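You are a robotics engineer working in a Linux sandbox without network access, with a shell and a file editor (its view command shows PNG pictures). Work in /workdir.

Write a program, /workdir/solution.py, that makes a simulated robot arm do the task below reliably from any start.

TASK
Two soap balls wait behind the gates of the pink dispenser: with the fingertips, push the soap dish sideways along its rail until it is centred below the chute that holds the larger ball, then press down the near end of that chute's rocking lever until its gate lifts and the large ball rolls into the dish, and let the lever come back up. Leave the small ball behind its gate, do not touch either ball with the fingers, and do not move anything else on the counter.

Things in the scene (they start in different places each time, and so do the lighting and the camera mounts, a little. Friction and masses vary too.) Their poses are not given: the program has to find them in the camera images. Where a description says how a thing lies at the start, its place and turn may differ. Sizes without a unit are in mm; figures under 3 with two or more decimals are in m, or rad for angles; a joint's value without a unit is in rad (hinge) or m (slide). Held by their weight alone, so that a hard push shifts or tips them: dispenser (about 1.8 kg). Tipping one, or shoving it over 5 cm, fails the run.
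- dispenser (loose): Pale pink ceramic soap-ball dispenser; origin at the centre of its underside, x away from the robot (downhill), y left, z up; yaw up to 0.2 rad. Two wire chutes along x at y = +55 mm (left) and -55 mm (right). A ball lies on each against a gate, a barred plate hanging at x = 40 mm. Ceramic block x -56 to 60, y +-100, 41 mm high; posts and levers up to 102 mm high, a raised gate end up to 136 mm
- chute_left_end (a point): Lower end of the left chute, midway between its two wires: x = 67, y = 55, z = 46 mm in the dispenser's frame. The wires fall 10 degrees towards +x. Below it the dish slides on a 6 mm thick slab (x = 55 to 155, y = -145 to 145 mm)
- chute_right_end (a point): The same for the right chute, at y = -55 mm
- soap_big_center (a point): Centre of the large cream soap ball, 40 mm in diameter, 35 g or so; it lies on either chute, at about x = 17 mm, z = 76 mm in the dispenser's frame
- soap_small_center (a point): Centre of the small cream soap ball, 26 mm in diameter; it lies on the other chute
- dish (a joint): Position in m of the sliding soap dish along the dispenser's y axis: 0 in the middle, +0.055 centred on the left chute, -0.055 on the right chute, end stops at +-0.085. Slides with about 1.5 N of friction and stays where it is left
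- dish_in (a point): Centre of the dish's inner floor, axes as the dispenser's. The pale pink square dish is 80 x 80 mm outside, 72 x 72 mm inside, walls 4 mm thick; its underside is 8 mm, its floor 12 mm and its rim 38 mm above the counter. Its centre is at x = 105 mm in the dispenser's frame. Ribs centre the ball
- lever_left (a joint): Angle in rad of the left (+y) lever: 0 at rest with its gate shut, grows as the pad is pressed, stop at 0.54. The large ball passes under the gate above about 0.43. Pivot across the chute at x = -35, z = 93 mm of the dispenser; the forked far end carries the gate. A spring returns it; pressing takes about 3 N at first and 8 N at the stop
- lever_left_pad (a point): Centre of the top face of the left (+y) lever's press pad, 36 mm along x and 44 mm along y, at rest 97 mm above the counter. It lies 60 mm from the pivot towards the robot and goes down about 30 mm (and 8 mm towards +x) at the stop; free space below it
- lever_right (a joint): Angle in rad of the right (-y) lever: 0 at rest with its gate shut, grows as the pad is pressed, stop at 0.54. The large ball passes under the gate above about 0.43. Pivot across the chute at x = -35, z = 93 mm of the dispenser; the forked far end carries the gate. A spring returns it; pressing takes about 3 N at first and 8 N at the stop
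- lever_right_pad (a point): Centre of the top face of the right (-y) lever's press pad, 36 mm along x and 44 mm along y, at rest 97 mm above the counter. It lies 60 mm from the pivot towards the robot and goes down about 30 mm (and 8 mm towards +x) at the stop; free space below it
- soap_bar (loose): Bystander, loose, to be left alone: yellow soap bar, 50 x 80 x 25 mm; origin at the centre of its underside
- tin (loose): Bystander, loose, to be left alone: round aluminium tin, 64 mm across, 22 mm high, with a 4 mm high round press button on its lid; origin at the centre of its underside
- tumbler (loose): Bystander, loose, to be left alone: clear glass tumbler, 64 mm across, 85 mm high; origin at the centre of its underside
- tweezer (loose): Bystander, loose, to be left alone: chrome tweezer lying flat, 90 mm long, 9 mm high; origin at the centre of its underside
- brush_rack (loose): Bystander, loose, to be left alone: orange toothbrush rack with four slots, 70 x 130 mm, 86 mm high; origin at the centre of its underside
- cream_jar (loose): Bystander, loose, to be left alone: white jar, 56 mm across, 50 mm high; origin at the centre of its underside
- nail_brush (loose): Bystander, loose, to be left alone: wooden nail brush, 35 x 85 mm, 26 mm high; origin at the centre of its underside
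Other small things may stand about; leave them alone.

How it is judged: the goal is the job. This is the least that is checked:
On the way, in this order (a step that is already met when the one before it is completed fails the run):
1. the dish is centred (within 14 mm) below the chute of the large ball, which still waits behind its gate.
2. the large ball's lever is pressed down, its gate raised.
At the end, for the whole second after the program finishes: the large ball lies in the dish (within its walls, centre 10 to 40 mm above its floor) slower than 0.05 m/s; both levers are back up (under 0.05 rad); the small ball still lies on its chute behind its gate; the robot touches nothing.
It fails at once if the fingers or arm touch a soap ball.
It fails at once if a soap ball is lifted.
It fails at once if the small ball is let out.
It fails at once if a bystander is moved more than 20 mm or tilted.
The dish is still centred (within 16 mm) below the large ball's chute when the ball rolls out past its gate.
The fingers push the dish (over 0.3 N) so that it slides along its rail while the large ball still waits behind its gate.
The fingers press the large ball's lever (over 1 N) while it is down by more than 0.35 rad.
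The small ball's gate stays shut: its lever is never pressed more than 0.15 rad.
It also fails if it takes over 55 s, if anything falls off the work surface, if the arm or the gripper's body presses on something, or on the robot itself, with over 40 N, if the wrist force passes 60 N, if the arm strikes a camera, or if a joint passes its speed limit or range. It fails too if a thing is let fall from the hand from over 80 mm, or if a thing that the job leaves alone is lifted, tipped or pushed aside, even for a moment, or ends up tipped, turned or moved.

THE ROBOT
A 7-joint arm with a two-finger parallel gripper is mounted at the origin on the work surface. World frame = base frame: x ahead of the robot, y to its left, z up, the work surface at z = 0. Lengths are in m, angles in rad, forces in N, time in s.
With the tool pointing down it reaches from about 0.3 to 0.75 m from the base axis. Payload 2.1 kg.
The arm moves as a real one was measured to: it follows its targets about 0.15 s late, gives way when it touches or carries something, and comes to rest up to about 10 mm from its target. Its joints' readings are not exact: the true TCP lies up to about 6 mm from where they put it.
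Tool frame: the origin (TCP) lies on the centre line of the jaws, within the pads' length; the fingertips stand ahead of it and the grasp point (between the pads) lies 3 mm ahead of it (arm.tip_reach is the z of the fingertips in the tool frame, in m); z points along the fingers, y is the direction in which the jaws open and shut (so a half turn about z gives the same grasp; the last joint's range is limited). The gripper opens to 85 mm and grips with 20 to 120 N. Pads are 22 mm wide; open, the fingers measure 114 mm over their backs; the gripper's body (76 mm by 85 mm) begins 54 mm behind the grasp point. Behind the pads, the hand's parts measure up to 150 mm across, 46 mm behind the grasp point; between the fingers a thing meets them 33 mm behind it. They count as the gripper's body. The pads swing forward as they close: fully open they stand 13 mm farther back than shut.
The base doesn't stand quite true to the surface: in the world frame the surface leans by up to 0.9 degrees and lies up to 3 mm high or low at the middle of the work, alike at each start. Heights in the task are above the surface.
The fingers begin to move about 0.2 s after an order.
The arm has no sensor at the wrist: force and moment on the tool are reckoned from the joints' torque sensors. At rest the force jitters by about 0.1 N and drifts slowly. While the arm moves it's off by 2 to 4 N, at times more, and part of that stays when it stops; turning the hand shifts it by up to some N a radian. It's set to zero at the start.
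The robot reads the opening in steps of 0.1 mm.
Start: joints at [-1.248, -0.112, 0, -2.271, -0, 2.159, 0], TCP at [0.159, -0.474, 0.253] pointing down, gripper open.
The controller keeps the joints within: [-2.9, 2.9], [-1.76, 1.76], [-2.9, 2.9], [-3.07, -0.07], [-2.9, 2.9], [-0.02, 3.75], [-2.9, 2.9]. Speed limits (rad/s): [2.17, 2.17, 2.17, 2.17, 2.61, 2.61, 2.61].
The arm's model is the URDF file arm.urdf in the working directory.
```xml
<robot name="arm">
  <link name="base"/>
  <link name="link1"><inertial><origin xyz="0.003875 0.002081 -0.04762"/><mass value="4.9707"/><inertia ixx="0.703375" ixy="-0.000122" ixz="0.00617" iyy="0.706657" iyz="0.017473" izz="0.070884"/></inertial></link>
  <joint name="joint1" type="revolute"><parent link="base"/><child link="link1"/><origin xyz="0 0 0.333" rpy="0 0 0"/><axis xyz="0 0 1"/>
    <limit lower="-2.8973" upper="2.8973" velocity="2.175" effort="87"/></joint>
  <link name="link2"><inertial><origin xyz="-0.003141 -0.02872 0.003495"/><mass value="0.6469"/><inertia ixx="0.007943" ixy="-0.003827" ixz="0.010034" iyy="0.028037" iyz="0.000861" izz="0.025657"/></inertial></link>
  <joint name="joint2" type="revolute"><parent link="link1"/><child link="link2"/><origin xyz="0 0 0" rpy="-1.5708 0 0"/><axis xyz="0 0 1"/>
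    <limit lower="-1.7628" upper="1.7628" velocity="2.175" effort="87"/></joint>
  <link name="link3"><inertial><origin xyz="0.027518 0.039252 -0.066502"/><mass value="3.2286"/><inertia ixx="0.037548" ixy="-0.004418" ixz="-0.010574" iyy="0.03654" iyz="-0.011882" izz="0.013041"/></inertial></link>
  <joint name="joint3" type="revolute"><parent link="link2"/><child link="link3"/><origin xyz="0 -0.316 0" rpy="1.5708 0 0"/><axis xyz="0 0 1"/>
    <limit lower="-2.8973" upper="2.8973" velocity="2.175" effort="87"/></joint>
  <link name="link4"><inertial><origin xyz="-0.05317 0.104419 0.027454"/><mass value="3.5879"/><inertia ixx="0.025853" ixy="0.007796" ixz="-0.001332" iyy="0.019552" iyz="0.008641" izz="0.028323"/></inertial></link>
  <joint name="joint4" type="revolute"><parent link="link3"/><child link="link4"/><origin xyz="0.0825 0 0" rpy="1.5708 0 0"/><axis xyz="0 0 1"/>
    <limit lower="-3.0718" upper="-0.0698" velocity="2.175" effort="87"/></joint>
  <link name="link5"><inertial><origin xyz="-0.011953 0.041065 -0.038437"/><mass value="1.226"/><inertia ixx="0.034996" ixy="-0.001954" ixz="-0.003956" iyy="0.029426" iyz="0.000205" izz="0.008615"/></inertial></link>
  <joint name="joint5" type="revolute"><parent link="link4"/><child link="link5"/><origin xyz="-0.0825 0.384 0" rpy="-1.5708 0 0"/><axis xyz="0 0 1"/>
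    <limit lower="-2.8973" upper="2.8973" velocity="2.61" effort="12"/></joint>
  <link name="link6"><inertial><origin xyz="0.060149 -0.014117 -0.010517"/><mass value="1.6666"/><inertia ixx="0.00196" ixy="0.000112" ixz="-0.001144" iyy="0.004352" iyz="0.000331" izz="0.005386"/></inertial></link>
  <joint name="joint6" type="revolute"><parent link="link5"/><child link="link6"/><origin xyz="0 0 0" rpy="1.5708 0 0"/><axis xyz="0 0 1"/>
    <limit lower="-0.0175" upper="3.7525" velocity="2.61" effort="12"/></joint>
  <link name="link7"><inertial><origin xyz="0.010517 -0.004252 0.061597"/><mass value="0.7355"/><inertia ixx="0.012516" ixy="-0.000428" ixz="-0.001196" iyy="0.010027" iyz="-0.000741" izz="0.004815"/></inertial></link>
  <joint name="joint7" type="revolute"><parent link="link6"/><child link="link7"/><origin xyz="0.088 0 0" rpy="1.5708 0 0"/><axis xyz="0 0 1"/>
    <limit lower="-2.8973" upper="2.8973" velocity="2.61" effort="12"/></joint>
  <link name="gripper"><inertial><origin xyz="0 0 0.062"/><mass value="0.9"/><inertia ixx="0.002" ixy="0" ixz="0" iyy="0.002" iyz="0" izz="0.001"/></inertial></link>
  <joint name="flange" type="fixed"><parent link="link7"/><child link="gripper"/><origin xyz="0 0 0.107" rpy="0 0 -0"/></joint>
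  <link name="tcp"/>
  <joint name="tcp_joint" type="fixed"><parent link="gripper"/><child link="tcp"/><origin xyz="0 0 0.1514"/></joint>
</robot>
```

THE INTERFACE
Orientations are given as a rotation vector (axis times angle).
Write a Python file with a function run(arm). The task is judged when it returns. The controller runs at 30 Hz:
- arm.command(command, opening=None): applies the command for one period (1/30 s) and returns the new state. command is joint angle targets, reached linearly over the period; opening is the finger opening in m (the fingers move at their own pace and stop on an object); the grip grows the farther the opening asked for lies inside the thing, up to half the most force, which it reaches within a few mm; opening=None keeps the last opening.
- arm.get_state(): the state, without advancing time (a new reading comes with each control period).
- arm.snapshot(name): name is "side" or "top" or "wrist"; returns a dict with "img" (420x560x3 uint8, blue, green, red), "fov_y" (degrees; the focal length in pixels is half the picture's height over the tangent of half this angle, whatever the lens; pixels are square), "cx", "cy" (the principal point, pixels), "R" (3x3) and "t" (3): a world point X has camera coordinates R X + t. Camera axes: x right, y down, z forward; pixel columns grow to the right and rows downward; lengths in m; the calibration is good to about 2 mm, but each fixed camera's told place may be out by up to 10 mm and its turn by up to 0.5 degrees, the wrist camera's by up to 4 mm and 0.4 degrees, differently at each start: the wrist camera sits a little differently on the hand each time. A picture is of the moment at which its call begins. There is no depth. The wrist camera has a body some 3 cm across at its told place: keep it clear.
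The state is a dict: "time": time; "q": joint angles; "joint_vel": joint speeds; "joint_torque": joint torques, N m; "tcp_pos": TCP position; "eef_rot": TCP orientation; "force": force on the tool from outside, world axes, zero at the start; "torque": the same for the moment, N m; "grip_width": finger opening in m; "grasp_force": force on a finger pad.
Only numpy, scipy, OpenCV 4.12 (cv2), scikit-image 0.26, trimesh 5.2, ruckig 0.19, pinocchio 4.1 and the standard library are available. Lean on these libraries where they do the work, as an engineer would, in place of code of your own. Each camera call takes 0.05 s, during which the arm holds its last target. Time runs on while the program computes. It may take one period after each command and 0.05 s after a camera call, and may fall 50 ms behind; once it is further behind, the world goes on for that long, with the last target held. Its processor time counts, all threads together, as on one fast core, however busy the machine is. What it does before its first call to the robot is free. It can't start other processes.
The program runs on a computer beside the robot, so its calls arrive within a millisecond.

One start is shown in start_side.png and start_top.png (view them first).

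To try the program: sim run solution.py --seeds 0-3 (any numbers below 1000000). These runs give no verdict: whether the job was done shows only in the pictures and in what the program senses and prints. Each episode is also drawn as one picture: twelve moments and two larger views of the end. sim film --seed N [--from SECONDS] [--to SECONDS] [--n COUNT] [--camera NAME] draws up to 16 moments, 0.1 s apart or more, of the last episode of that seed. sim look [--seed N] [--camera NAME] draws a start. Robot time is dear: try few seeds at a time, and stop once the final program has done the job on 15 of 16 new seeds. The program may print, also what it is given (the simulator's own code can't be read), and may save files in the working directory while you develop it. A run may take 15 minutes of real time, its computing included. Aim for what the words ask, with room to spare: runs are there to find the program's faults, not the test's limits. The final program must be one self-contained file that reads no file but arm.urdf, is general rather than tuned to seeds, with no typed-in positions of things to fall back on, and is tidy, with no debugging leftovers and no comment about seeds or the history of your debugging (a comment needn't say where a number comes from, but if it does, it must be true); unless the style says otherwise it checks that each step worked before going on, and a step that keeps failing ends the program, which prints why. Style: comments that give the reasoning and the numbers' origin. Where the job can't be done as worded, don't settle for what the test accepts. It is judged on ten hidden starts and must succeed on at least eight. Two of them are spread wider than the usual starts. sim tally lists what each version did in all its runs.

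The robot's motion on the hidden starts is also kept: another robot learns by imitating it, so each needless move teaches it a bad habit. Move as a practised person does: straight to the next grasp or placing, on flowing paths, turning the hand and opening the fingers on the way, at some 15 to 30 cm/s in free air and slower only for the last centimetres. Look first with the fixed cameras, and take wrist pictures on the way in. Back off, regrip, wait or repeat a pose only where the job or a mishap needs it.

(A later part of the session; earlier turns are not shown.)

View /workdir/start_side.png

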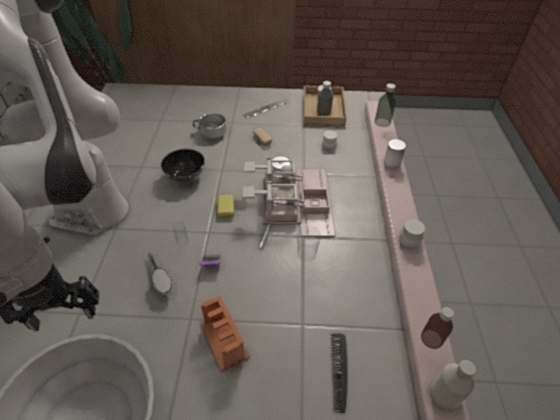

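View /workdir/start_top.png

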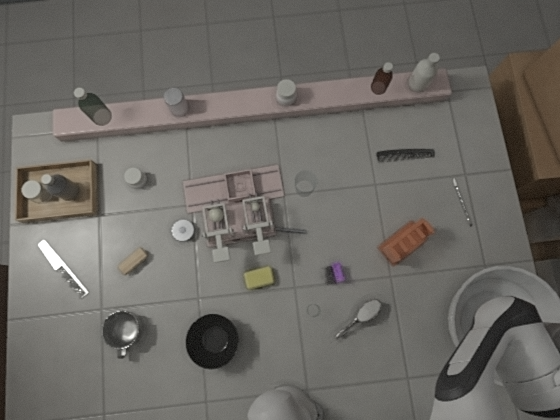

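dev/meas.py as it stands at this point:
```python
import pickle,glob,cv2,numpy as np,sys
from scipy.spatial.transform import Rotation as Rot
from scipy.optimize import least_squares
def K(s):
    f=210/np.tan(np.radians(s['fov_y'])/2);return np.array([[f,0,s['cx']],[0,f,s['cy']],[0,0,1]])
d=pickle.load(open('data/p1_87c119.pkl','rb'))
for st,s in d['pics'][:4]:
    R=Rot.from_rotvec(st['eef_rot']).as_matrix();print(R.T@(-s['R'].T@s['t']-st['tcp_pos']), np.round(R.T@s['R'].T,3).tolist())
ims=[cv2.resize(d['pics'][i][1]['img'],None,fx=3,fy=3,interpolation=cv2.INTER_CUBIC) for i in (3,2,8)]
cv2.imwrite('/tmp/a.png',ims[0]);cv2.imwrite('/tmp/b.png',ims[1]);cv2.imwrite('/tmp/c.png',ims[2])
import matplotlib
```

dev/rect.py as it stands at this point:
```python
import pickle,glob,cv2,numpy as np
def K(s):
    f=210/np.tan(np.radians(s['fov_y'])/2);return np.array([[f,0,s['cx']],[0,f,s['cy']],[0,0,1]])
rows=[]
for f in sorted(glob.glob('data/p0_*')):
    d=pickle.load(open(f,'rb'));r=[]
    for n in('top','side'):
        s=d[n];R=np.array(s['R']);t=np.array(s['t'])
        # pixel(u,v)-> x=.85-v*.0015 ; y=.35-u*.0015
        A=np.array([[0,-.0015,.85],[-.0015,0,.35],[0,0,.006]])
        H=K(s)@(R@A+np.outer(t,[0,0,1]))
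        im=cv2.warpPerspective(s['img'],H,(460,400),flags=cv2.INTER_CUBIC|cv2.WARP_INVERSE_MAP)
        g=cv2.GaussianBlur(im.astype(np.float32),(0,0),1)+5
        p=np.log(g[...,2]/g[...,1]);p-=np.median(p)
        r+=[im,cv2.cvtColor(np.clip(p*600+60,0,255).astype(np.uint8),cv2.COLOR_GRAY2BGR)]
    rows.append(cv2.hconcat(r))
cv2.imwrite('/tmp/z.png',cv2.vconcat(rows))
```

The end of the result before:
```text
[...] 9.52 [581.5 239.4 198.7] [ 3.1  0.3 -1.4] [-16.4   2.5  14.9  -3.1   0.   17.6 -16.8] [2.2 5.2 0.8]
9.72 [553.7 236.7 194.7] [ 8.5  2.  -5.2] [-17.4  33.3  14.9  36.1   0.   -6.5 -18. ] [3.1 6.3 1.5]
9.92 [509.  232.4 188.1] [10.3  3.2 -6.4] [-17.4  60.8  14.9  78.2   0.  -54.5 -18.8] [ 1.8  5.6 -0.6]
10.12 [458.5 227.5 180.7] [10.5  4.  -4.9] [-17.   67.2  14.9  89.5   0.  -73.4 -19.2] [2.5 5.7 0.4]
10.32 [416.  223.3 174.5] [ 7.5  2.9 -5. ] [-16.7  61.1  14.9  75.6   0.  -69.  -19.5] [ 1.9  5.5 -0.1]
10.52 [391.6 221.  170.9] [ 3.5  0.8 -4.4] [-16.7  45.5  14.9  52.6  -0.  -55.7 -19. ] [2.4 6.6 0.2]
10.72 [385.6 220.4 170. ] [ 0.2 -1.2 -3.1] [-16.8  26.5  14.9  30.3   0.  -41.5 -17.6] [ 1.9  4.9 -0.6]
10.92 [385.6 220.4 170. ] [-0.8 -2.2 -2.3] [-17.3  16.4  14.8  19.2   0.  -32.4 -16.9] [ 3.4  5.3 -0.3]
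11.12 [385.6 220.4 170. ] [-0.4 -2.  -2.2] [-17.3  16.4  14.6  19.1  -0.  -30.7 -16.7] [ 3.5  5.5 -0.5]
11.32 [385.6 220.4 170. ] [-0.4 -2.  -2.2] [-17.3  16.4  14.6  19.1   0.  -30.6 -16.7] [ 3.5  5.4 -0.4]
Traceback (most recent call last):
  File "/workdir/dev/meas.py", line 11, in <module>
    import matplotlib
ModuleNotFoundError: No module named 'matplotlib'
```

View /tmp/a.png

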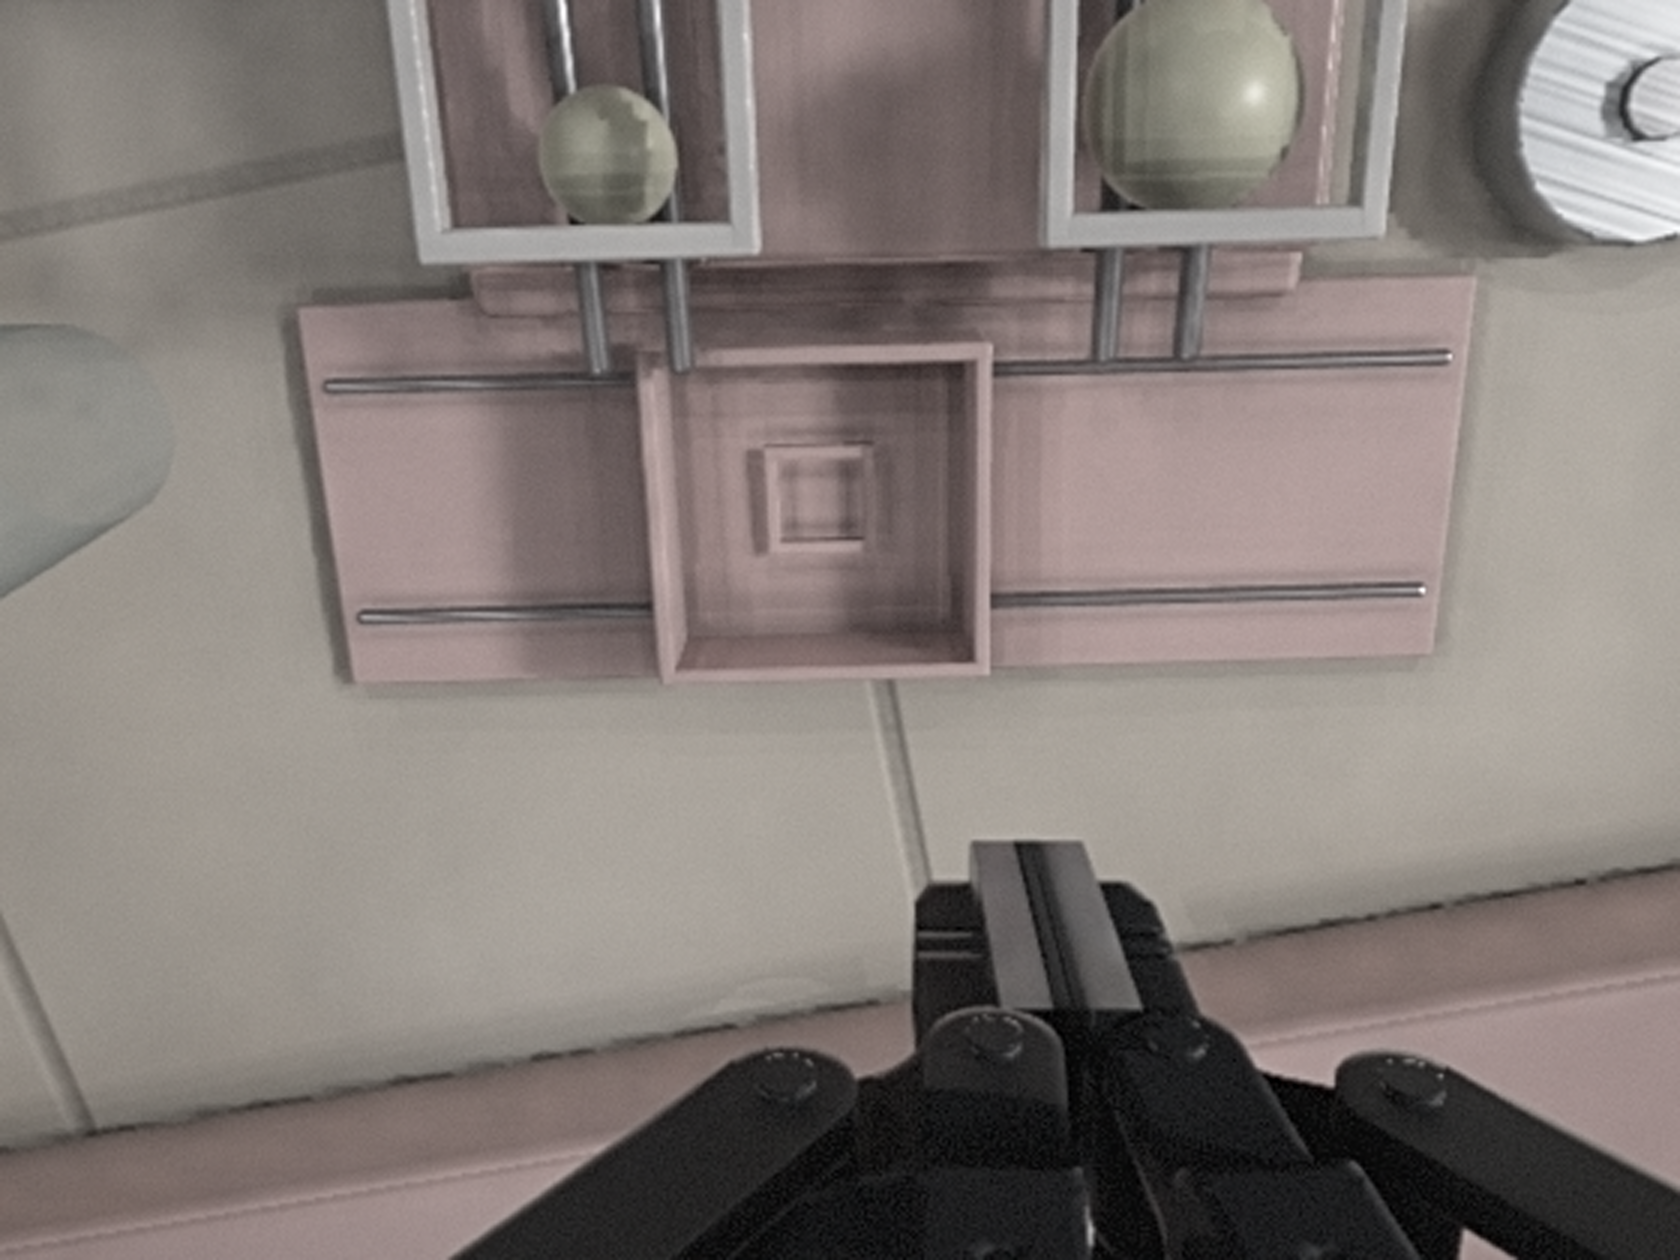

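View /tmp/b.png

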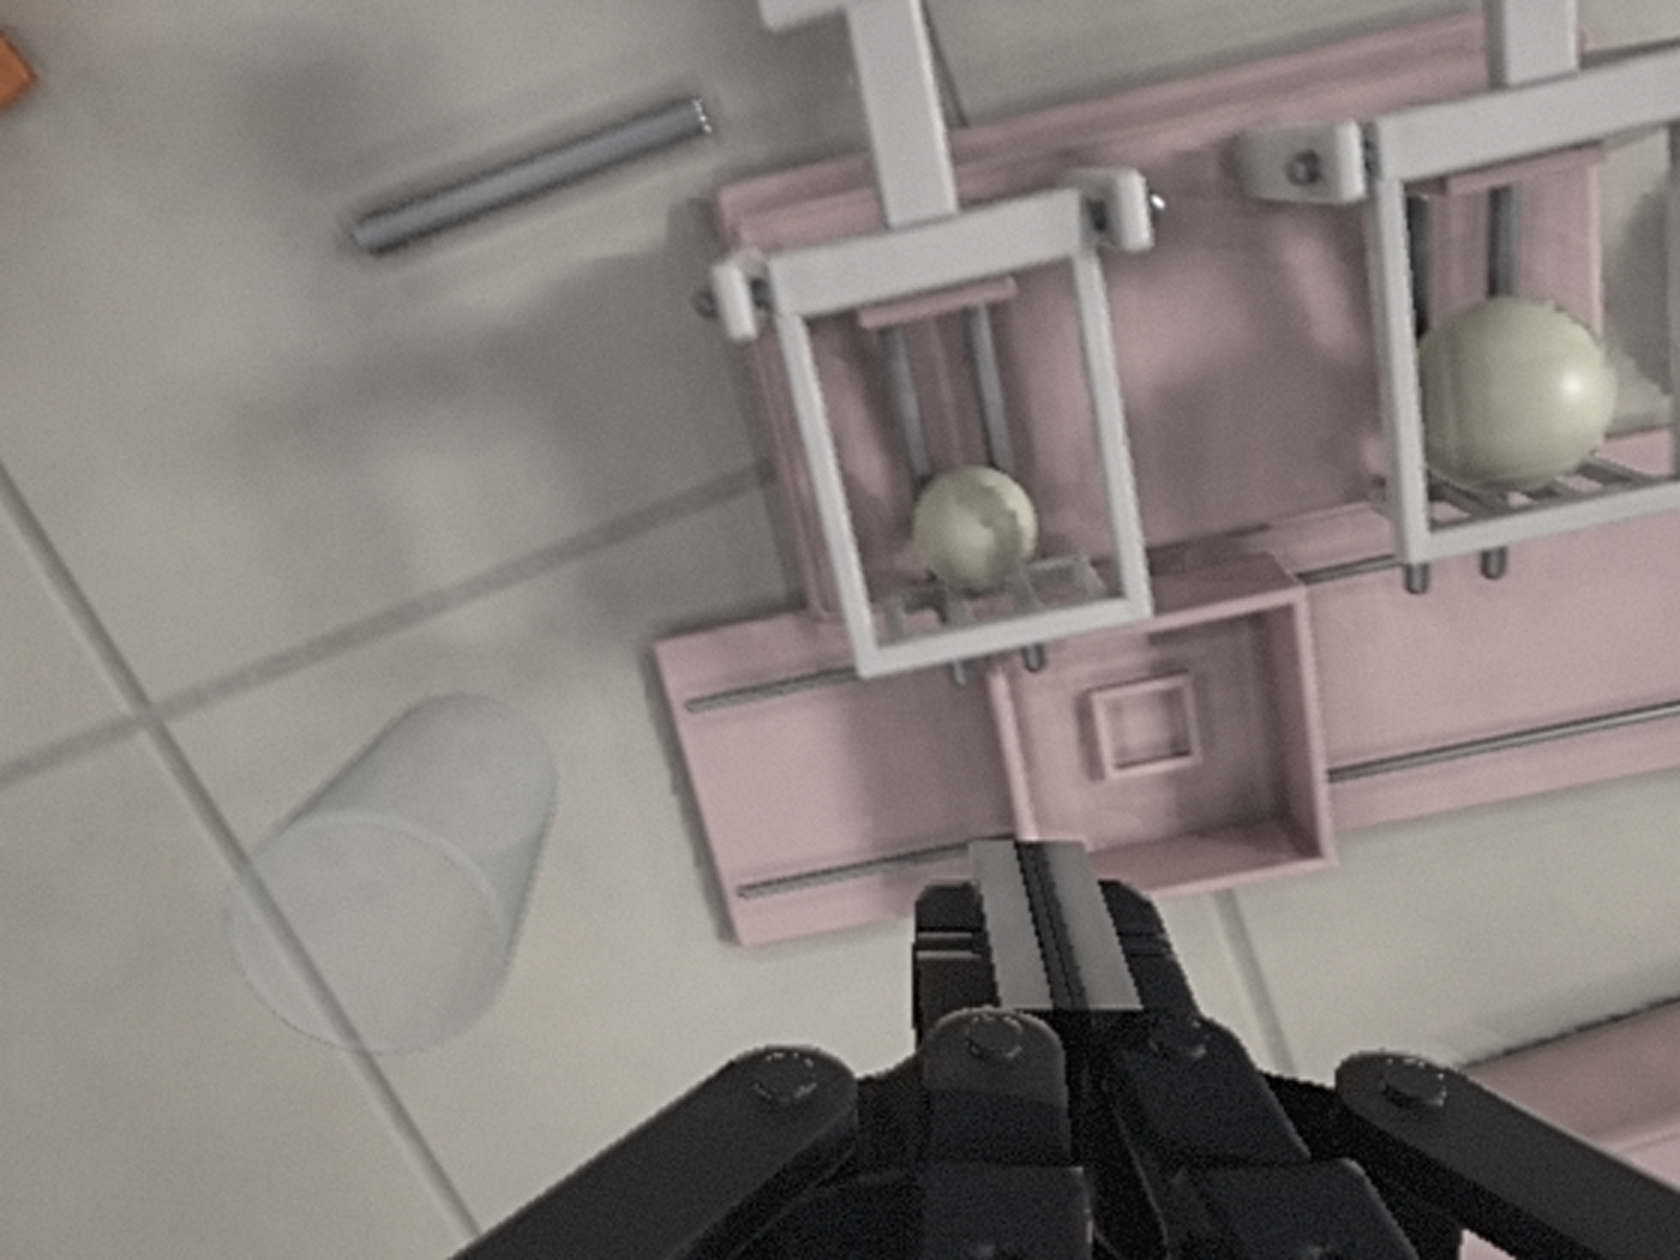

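```bash
cd /workdir; cat > dev/meas.py <<'E'
import pickle,glob,cv2,numpy as np,sys
from scipy.spatial.transform import Rotation as Rot
from scipy.optimize import least_squares
np.set_printoptions(precision=1,suppress=True)
def K(s):
    f=210/np.tan(np.radians(s['fov_y'])/2);return np.array([[f,0,s['cx']],[0,f,s['cy']],[0,0,1]])
d=pickle.load(open('data/p1_87c119.pkl','rb'))
px=lambda a:(np.array(a,float)+.5)/3-.5
s=d['pics'][3][1]
P=np.array([(55,-145,6),(55,145,6),(155,145,6),(155,-145,6)])/1000
U=px([(299,308),(1476,275),(1433,653),(355,683)])
def proj(p,P):
    X=(P@Rot.from_euler('z',p[3]).as_matrix().T+p[:3])@s['R'].T+s['t'];X=X@K(s).T;return X[:,:2]/X[:,2:]
r=least_squares(lambda p:(proj(p,P)-U).ravel(),[.6,-.08,0,-.16]);p=r.x;print(p*1000,r.fun)
def back(u,z):
    Rz=Rot.from_euler('z',p[3]).as_matrix();o=Rz.T@(-s['R'].T@s['t']-p[:3]);v=Rz.T@s['R'].T@np.linalg.solve(K(s),np.r_[px(u),1]);return 1000*(o+v*(z/1000-o[2])/v[2])
for u in[(991,343),(989,672),(664,682)]:print(back(u,38))
for z in(93,97,101):print([back(u,z) for u in[(420,264),(759,252),(1046,247),(1386,237),(452,230),(730,222),(1072,213),(1350,206)]])
print([back(u,7) for u in[(324,386),(1452,356),(358,618),(1426,590)]])
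print([back(u,46) for u in[(598,374),(682,372),(1106,360),(1188,358)]])
print([back(u,17) for u in[(766,446),(873,444),(769,553),(868,551)]])
s=d['pics'][2][1]
print([back(u,6) for u in[(655,642),(740,945)]])
print([back(u,97) for u in[(862,677),(1152,612),(768,260),(1078,188),(890,228),(957,212),(770,30),(800,313),(1075,252)]])
print([back(u,8) for u in[(720,190)]])
E
python3 dev/meas.py
```

```text
[ 593.1  -85.5    0.3 -148. ] [-0.4 -0.7  0.4 -0.6 -1.   0.7  1.   0.7]
[64.8 22.  38. ]
[144.   22.1  38. ]
[144.3 -57.4  38. ]
[array([ 41.4, -86.8,  93. ]), array([ 40.9, -25.8,  93. ]), array([41.4, 25.8, 93. ]), array([41.4, 86.9, 93. ]), array([ 35.7, -80.4,  93. ]), array([ 35.6, -30.8,  93. ]), array([35.7, 30.3, 93. ]), array([35.9, 79.9, 93. ])]
[array([ 41.2, -85.6,  97. ]), array([ 40.7, -25.6,  97. ]), array([41.2, 25.2, 97. ]), array([41.1, 85.3, 97. ]), array([ 35.6, -79.2,  97. ]), array([ 35.5, -30.4,  97. ]), array([35.6, 29.6, 97. ]), array([35.7, 78.5, 97. ])]
[array([ 41. , -84.3, 101. ]), array([ 40.5, -25.4, 101. ]), array([ 41. ,  24.6, 101. ]), array([ 40.9,  83.8, 101. ]), array([ 35.5, -78.1, 101. ]), array([ 35.4, -30.1, 101. ]), array([ 35.5,  28.9, 101. ]), array([ 35.6,  77. , 101. ])]
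[array([  74.5, -141.2,    7. ]), array([ 74.9, 140.8,   7. ]), array([ 135.6, -141.8,    7. ]), array([136.2, 141.3,   7. ])]
[array([ 68.2, -65.4,  46. ]), array([ 68.2, -46.9,  46. ]), array([68.2, 46.5, 46. ]), array([68.3, 64.6, 46. ])]
[array([ 90.8, -31. ,  17. ]), array([91. , -4.6, 17. ]), array([118.2, -31.6,  17. ]), array([118.4,  -6.5,  17. ])]
[array([  55. , -142.7,    6. ]), array([ 153.8, -143.3,    6. ])]
[array([ 41.1, -83.3,  97. ]), array([ 39.9, -23.9,  97. ]), array([-42.2, -82.8,  97. ]), array([-42.5, -25.9,  97. ]), array([-42.9, -60. ,  97. ]), array([-43.1, -47.8,  97. ]), array([-79.1, -73.5,  97. ]), array([-31.8, -79.2,  97. ]), array([-31.7, -28.1,  97. ])]
[array([-55.2, -96.3,   8. ])]
```

```bash
cd /workdir; cat > solution.py <<'E'
"""Slide the soap dish under the large ball's chute, then press that chute's lever.

The top camera finds the dispenser, the large ball and the dish. Wrist pictures
taken on the move remove most of that camera's error. The shut fingers push the
dish from outside, hop over the levers and press the pad to its stop until the
side camera sees the ball in the dish.

Lengths are in m. "Local" means in the dispenser's frame. Dimensions are from the
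task's description, except those marked "measured": these were back-projected
from wrist pictures.
"""
from collections import deque
from dataclasses import dataclass

import cv2
import numpy as np
import pinocchio as pin
from ruckig import InputParameter, Ruckig, Trajectory
from scipy.ndimage import gaussian_filter1d
from scipy.optimize import least_squares
from scipy.spatial.transform import Rotation

cv2.setNumThreads(1)  # the time of all threads counts, so more of them gain nothing

# ---- The dispenser ----
CHUTE_Y = 0.055
SLAB_X, SLAB_HALF_Y, SLAB_Z = (0.055, 0.155), 0.145, 0.006
BLOCK_HALF_Y = 0.100
DISH_X, DISH_OUTER, DISH_INNER, DISH_RIM_Z, DISH_TRAVEL = 0.105, 0.040, 0.036, 0.038, 0.085
RIB_HALF, RIB_Z = 0.0135, 0.017  # square of ribs on the dish's floor, measured
BALL_X, BALL_Z, BALL_RADIUS = 0.017, 0.076, 0.020
BALL_IN_DISH_Z = 0.034  # floor + radius, and a little more on the ribs
PIVOT_X, PIVOT_Z, LEVER_STOP, LEVER_TOP = -0.035, 0.093, 0.54, 0.097
PAD_X, PAD_HALF_Y = (-0.113, -0.077), 0.022
FORK_X, FORK_OUTER, FORK_INNER = (-0.043, 0.041), 0.030, 0.0245  # measured

# ---- The robot ----
DT = 1 / 30
LAG = 0.15  # the arm follows its targets this late
CAMERA_CALL = 0.05
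FINGER_HALF = 0.0075  # half the thickness of the shut fingertips, measured
# Where the shut hand shows in a wrist picture, with 15 px to spare for the mount's play.
HAND_OUTLINE = np.array([(105, 420), (225, 333), (280, 333), (280, 280), (300, 262), (378, 262),
                         (410, 300), (412, 333), (490, 333), (560, 372), (560, 420)])

# ---- The plan (heights are those of the fingertips above the counter) ----
FREE_SPEED, NEAR_SPEED, PUSH_SPEED, PRESS_SPEED = 0.30, 0.20, 0.08, 0.05
APPROACH_Z = 0.17  # high enough for the wrist camera to see the whole slab
HOP_Z = 0.135  # 33 mm over the posts and levers
PUSH_X = 0.110  # near the dish's middle; the gripper's body stays 30 mm off the gates
PUSH_Z = 0.024  # midway between the rails (8 mm) and the rim (38 mm), near enough
PUSH_GAP = 0.016  # beside the dish on the way down; the fingers' backs stand 7 mm proud
DISH_TOLERANCE = 0.008  # the job allows 14 mm; the rest is kept for errors of measurement
# The pad tilts away from the flat fingertips, so their far edge, 11 mm from their
# middle, does the pressing. That edge is put 55 mm from the pivot, well within the pad.
PRESS_ARM, FINGER_HALF_WIDTH = 0.055, 0.011
# The stop takes 8 N and the force reading may be 4 N out. Tipping would take about
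# 30 N (18 N of weight 70 mm inside the block's edge, the fingers 40 mm outside it).
PRESS_FORCES = (12.0, 17.0)  # first try, second try
TRIES = 3


class Failure(Exception):
    """A step that did not work; the message says why."""


def about_z(angle):
    return Rotation.from_rotvec([0, 0, angle]).as_matrix()


@dataclass
class Frame:
    """Pose of the dispenser in the world."""
    origin: np.ndarray
    yaw: float

    def to_world(self, points):
        return np.asarray(points) @ about_z(self.yaw).T + self.origin

    def to_local(self, points):
        return (np.asarray(points) - self.origin) @ about_z(self.yaw)

    def hand_pose(self, x, y, z):
        """Fingertips at a local point, jaws along the rail, camera on the robot's side."""
        return np.append(self.to_world([x, y, z]), self.yaw)


# ======================================================================== vision

class Picture:
    """A snapshot as log-ratio channels, which shading and exposure hardly change."""

    def __init__(self, shot, wrist=False):
        image = cv2.GaussianBlur(shot["img"].astype(np.float32), (0, 0), 0.7)
        blue, green, red = cv2.split(cv2.log(image + 5))  # + 5 calms the noise in black
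        self.grey = green
        self.pink = red - green  # the ceramic is about 0.12 above counter and levers
        self.cream = 2 * green - red - blue  # balls above the counter, ceramic below it
        if wrist:
            hand = cv2.fillPoly(np.zeros(green.shape, np.uint8), [HAND_OUTLINE], 1) > 0
            for channel in (self.grey, self.pink, self.cream):
                channel[hand] = np.nan
        self.focal = image.shape[0] / 2 / np.tan(np.radians(shot["fov_y"]) / 2)
        self.centre = np.array([shot["cx"], shot["cy"]])
        self.R, self.t = np.asarray(shot["R"]), np.asarray(shot["t"])
        self.eye = -self.R.T @ self.t

    def sample(self, channel, points):
        """A channel's values at world points (..., n, 3); NaN where they are not in view."""
        seen = points.reshape(-1, 3) @ self.R.T + self.t
        pixels = (self.focal * seen[:, :2] / seen[:, 2:] + self.centre).astype(np.float32)
        values = cv2.remap(channel, pixels.reshape(-1, points.shape[-2], 2), None,
                           cv2.INTER_LINEAR, borderValue=np.nan)
        return values.reshape(points.shape[:-1])

    def pixel_size(self, frame):
        return np.linalg.norm(self.eye - frame.origin) / self.focal


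def grid(xs, ys, z):
    """Points of a level grid, x along the columns and y along the rows."""
    x, y = np.meshgrid(xs, ys)
    return np.stack([x, y, np.full_like(x, z)], axis=-1)


def find_dispenser(picture):
    """Match the pink outline (slab, and block between the levers) on a map of the counter."""
    cell = 0.004
    xs, ys = np.arange(0.2, 0.95, cell), np.arange(-0.6, 0.6, cell)  # all the arm can reach
    pink = picture.sample(picture.pink, grid(xs, ys, SLAB_Z))
    # Clipped at the ceramic's own level, so that orange and purple things don't outvote it.
    pink = np.clip(np.nan_to_num(pink - np.nanmedian(pink)), 0, 0.1)
    # The template is centred on the slab and holds a margin of bare counter,
    # which the long pink ledge behind the dispenser lacks.
    half_x, half_y = 25, 48
    patch = grid(np.arange(-half_x, half_x + 1) * cell, np.arange(-half_y, half_y + 1) * cell, 0)
    best_score, best = -1, None
    for yaw in np.arange(-0.45, 0.46, 0.03):
        x, y, _ = np.moveaxis(patch @ about_z(yaw), -1, 0)
        slab = (abs(x) < SLAB_X[1] - DISH_X) & (abs(y) < SLAB_HALF_Y)
        block = (x < 0) & (abs(y) < BLOCK_HALF_Y) & (abs(abs(y) - CHUTE_Y) > FORK_OUTER)
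        scores = cv2.matchTemplate(pink, np.float32(slab | block), cv2.TM_CCOEFF_NORMED)
        _, score, _, (col, row) = cv2.minMaxLoc(scores)
        if score > best_score:
            middle = np.array([xs[col + half_x], ys[row + half_y], 0])
            best_score, best = score, Frame(middle - about_z(yaw) @ [DISH_X, 0, 0], yaw)
    if best_score < 0.6:  # the dispenser scores over 0.8
        raise Failure(f"no dispenser in the top picture (best match {best_score:.2f})")
    return best


class Edges:
    """Level, straight edges in local coordinates, cut into pieces about 20 mm long.

    Each is given as (axis, place, start, end, z, sign): it lies at `place` on `axis`
    (0 for x, 1 for y) and runs from `start` to `end` on the other axis. `sign` is +1
    or -1 if the pink side is up or down that axis, 0 if only the brightness changes.
    """

    def __init__(self, edges):
        points, axes, signs = [], [], []
        for axis, place, start, end, z, sign in edges:
            pieces = max(1, round(abs(end - start) / 0.02))
            for along in np.linspace(start, end, pieces * 7).reshape(pieces, 7):
                piece = np.full((7, 3), z)
                piece[:, axis], piece[:, 1 - axis] = place, along
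                points.append(piece)
                axes.append(axis)
                signs.append(sign)
        self.points, self.axes, self.signs = np.array(points), np.array(axes), np.array(signs)
        self.normals = np.eye(3)[self.axes]

    def response(self, picture, frame, shifts):
        """Edge strength (-1 to 1, NaN out of view) of each piece, moved along its normal."""
        points = frame.to_world(self.points[:, None]
                                + shifts[:, None, None] * self.normals[:, None, None])
        # Smoothing of about a pixel, and a gain that gives an ideal step its own height.
        sigma = max(1.0, 0.7 * picture.pixel_size(frame) / (shifts[1] - shifts[0]))

        def step(channel, which):
            profile = picture.sample(channel, points[which]).mean(axis=2)
            return gaussian_filter1d(profile, sigma, order=1, truncate=3) * sigma * 2.5

        # tanh keeps one glaring edge from outvoting several faint ones.
        strength = np.empty(points.shape[:2])
        coloured = self.signs != 0
        if coloured.any():
            strength[coloured] = np.tanh(step(picture.pink, coloured)
                                         * self.signs[coloured, None] / 0.06)
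        if not coloured.all():
            strength[~coloured] = np.tanh(abs(step(picture.grey, ~coloured)) / 0.15)
        return strength


def pad_edges(chute):
    """The three free sides of a pad, short of their rounded corners."""
    return [(0, PAD_X[0], chute - 0.018, chute + 0.018, LEVER_TOP, 0)] + [
        (1, chute + side * PAD_HALF_Y, PAD_X[0] + 0.004, PAD_X[1] - 0.004, LEVER_TOP, 0)
        for side in (-1, 1)]


def body_edges():
    """The slab's outline, the lever forks where pink lies behind them, and the pads."""
    edges = [(0, SLAB_X[1], -0.14, 0.14, SLAB_Z, -1)]
    for side in (-1, 1):
        chute = side * CHUTE_Y
        edges += [(1, side * SLAB_HALF_Y, SLAB_X[0] + 0.005, SLAB_X[1] - 0.005, SLAB_Z, -side),
                  (0, SLAB_X[0], side * 0.11, side * 0.14, SLAB_Z, 1),
                  (0, FORK_X[1], chute - 0.027, chute + 0.027, LEVER_TOP, 1),
                  (1, chute - side * FORK_OUTER, -0.025, 0.037, LEVER_TOP, -side)]
        edges += pad_edges(chute)
    return edges


BODY = Edges(body_edges())
DISH = Edges([(1, side * half, DISH_X - length, DISH_X + length, z, 0) for side in (-1, 1)
              for half, length, z in ((DISH_OUTER, 0.033, DISH_RIM_Z),
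                                      (DISH_INNER, 0.033, DISH_RIM_Z),
                                      (RIB_HALF, 0.011, RIB_Z))])


def fit_dispenser(picture, frame, doubt):
    """Refine a pose that is good to `doubt` from the edges; None if they don't bear it out."""
    # Every edge runs along x or y, so the shift on each axis can be voted for separately.
    shifts = np.arange(-doubt, doubt, 0.001)
    votes = BODY.response(picture, frame, shifts)
    shift = [shifts[gaussian_filter1d(np.nansum(votes[BODY.axes == axis], axis=0), 1.5).argmax()]
             for axis in (0, 1)]
    frame = Frame(frame.to_world([*shift, 0]), frame.yaw)

    # Then each piece finds its own edge, and x, y, z and yaw are fitted to them all.
    # Height is known to a few mm and the turn to a few hundredths: these are the priors.
    prior = np.diag(1 / np.array([doubt, doubt, 0.004, 0.03]))
    noise = max(0.001, picture.pixel_size(frame) / 2)
    for reach in (0.008, 0.004):
        shifts = np.arange(-reach, reach + 1e-6, 0.0005)
        strength = BODY.response(picture, frame, shifts)
        in_view = np.isfinite(strength).all(axis=1)
        found = in_view & (strength.max(axis=1) > 0.3)
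        if min(np.sum(found & (BODY.axes == axis)) for axis in (0, 1)) < 3:
            return None
        offsets = shifts[strength[found].argmax(axis=1)]
        middle, normal = BODY.points[found].mean(axis=1), BODY.normals[found]
        ray = middle - frame.to_local(picture.eye)
        slopes = np.column_stack([normal[:, :2],
                                  -np.sum(normal * ray, axis=1) / ray[:, 2],  # parallax
                                  np.cross(middle, normal)[:, 2]]) / noise
        change = least_squares(lambda v: np.append(slopes @ v - offsets / noise, prior @ v),
                               np.zeros(4), lambda v: np.vstack([slopes, prior]),
                               loss="soft_l1", x_scale="jac", max_nfev=10).x
        frame = Frame(frame.to_world(change[:3]), frame.yaw + change[3])
    agreeing = np.sum(abs(slopes @ change - offsets / noise) < 2)
    return frame if agreeing > 0.5 * in_view.sum() else None


def find_dish(picture, frame):
    """The dish's place on its rail: where the sides of its rim and ribs all meet edges."""
    places = np.arange(-DISH_TRAVEL - 0.005, DISH_TRAVEL + 0.005, 0.0007)
    strength = DISH.response(picture, frame, places)
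    # What is out of view counts as a faint edge: neither for a place nor much against it.
    score = np.nan_to_num(strength, nan=0.15).mean(axis=0)
    return places[score.argmax()]


def creaminess(picture, frame, x, y, z):
    """Mean cream level on a disc a little smaller than the large ball, facing the camera."""
    centre = frame.to_world([x, y, z])
    ticks = np.linspace(-0.85, 0.85, 13) * BALL_RADIUS
    disc = grid(ticks, ticks, 0).reshape(-1, 3)
    disc = disc[np.linalg.norm(disc, axis=1) <= ticks[-1]]
    return picture.sample(picture.cream, centre + disc @ picture.R).mean()


def find_large_ball(picture, frame):
    """y of the large ball's chute: the small ball covers only half of such a disc."""
    left, right = (creaminess(picture, frame, BALL_X, y, BALL_Z) for y in (CHUTE_Y, -CHUTE_Y))
    return left, right
E
cat > dev/t1.py <<'E'
import sys,pickle,glob,time;sys.path.insert(0,'.')
from solution import *
import solution as S
np.set_printoptions(precision=1,suppress=True)
def draw(shot,P,f,d,k=1):
    im=cv2.resize(shot['img'],None,fx=k,fy=k)
    for E,dy,c in((BODY,0,(0,255,0)),(DISH,d,(0,0,255))):
        X=f.to_world(E.points.reshape(-1,3)+[0,dy,0])@P.R.T+P.t;U=P.focal*X[:,:2]/X[:,2:]+P.centre
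        for u in U[::2]:cv2.circle(im,tuple(int(round(v)) for v in (u+.5)*k-.5),1,c,-1)
    return im
if __name__=='__main__':
  for fn in sorted(glob.glob('data/p[01]*')):
    d=pickle.load(open(fn,'rb'));t=time.process_time();P=Picture(d['top']);f0=find_dispenser(P);t1=time.process_time()-t
    f=fit_dispenser(P,f0,.012);print(fn,round(t1,3),f0.origin*1e3,f0.yaw,f.origin*1e3,f.yaw,find_dish(P,f),find_large_ball(P,f))
    ims=[]
    for st,s in d.get('pics',[]):
        t=time.process_time();P=Picture(s,True);g=fit_dispenser(P,f,.03)
        if g is None:print('none');ims.append(s['img']);continue
        y=find_dish(P,g);print('  ',g.origin*1e3,round(g.yaw,4),round(y*1e3,1),np.array(find_large_ball(P,g))*100,round(time.process_time()-t,3));ims.append(draw(s,P,g,y))
    if ims:cv2.imwrite('/tmp/z.png',cv2.vconcat([cv2.hconcat(ims[i:i+3]) for i in range(0,9,3)]))
E
OMP_NUM_THREADS=1 python3 dev/t1.py
```

View /tmp/z.png

```text
data/p0_694a0c.pkl 0.05 [537.3  45.9   0. ] -0.21000000000000024 [531.4  44.5  12.9] -0.2066494878414064 -0.023499999999999424 (np.float32(0.012491487), np.float32(0.054195274))
data/p0_6e3175.pkl 0.041 [488.7 185.2   0. ] 0.17999999999999944 [486.5 179.9   7.7] 0.18539461005696212 0.001000000000000792 (np.float32(0.07419851), np.float32(0.025995217))
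data/p0_87c119.pkl 0.039 [596.7 -77.2   0. ] -0.18000000000000027 [593.2 -79.7   3. ] -0.1862701224309853 -0.01719999999999937 (np.float32(0.057333447), np.float32(0.015426715))
data/p0_c6abb6.pkl 0.041 [619.  -75.1   0. ] 0.029999999999999527 [609.7 -76.8  10.6] 0.025482156744149484 -0.0010999999999992266 (np.float32(0.0720941), np.float32(0.027388934))
data/p1_6e3175.pkl 0.045 [488.7 185.2   0. ] 0.17999999999999944 [486.5 179.9   7.7] 0.18539461005696212 0.001000000000000792 (np.float32(0.07419851), np.float32(0.025995217))
none
none
   [498.9 164.5   2.6] 0.1908 3.8 [9.3 2.8] 0.015
   [501.6 163.6   7.3] 0.1994 2.4 [9.9 2.1] 0.016
   [501.4 164.2   6.9] 0.2017 2.4 [10.   2.1] 0.015
none
   [501.8 166.8   6. ] 0.2069 1.7 [nan nan] 0.014
   [502.5 164.4   7.5] 0.2019 2.4 [9.9 1.6] 0.015
none
data/p1_87c119.pkl 0.046 [596.7 -77.2   0. ] -0.18000000000000027 [593.2 -79.7   3. ] -0.1862701224309853 -0.01719999999999937 (np.float32(0.057333447), np.float32(0.015426715))
none
   [591.4 -83.5   1.9] -0.1448 -17.9 [nan 1.4] 0.013
   [592.6 -85.3   1.9] -0.1491 -16.5 [7.7 0.7] 0.022
   [592.4 -86.2   2.8] -0.1517 -16.5 [ 8.  -0.6] 0.015
   [592.5 -85.8   1.4] -0.1506 -16.5 [ 7.9 -0.4] 0.02
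   [593.4 -84.6   1.2] -0.1501 -16.5 [nan nan] 0.014
   [594.7 -83.5   0.6] -0.1458 -18.6 [nan nan] 0.02
   [593.2 -85.1   3.9] -0.151 -17.2 [nan nan] 0.016
none
```

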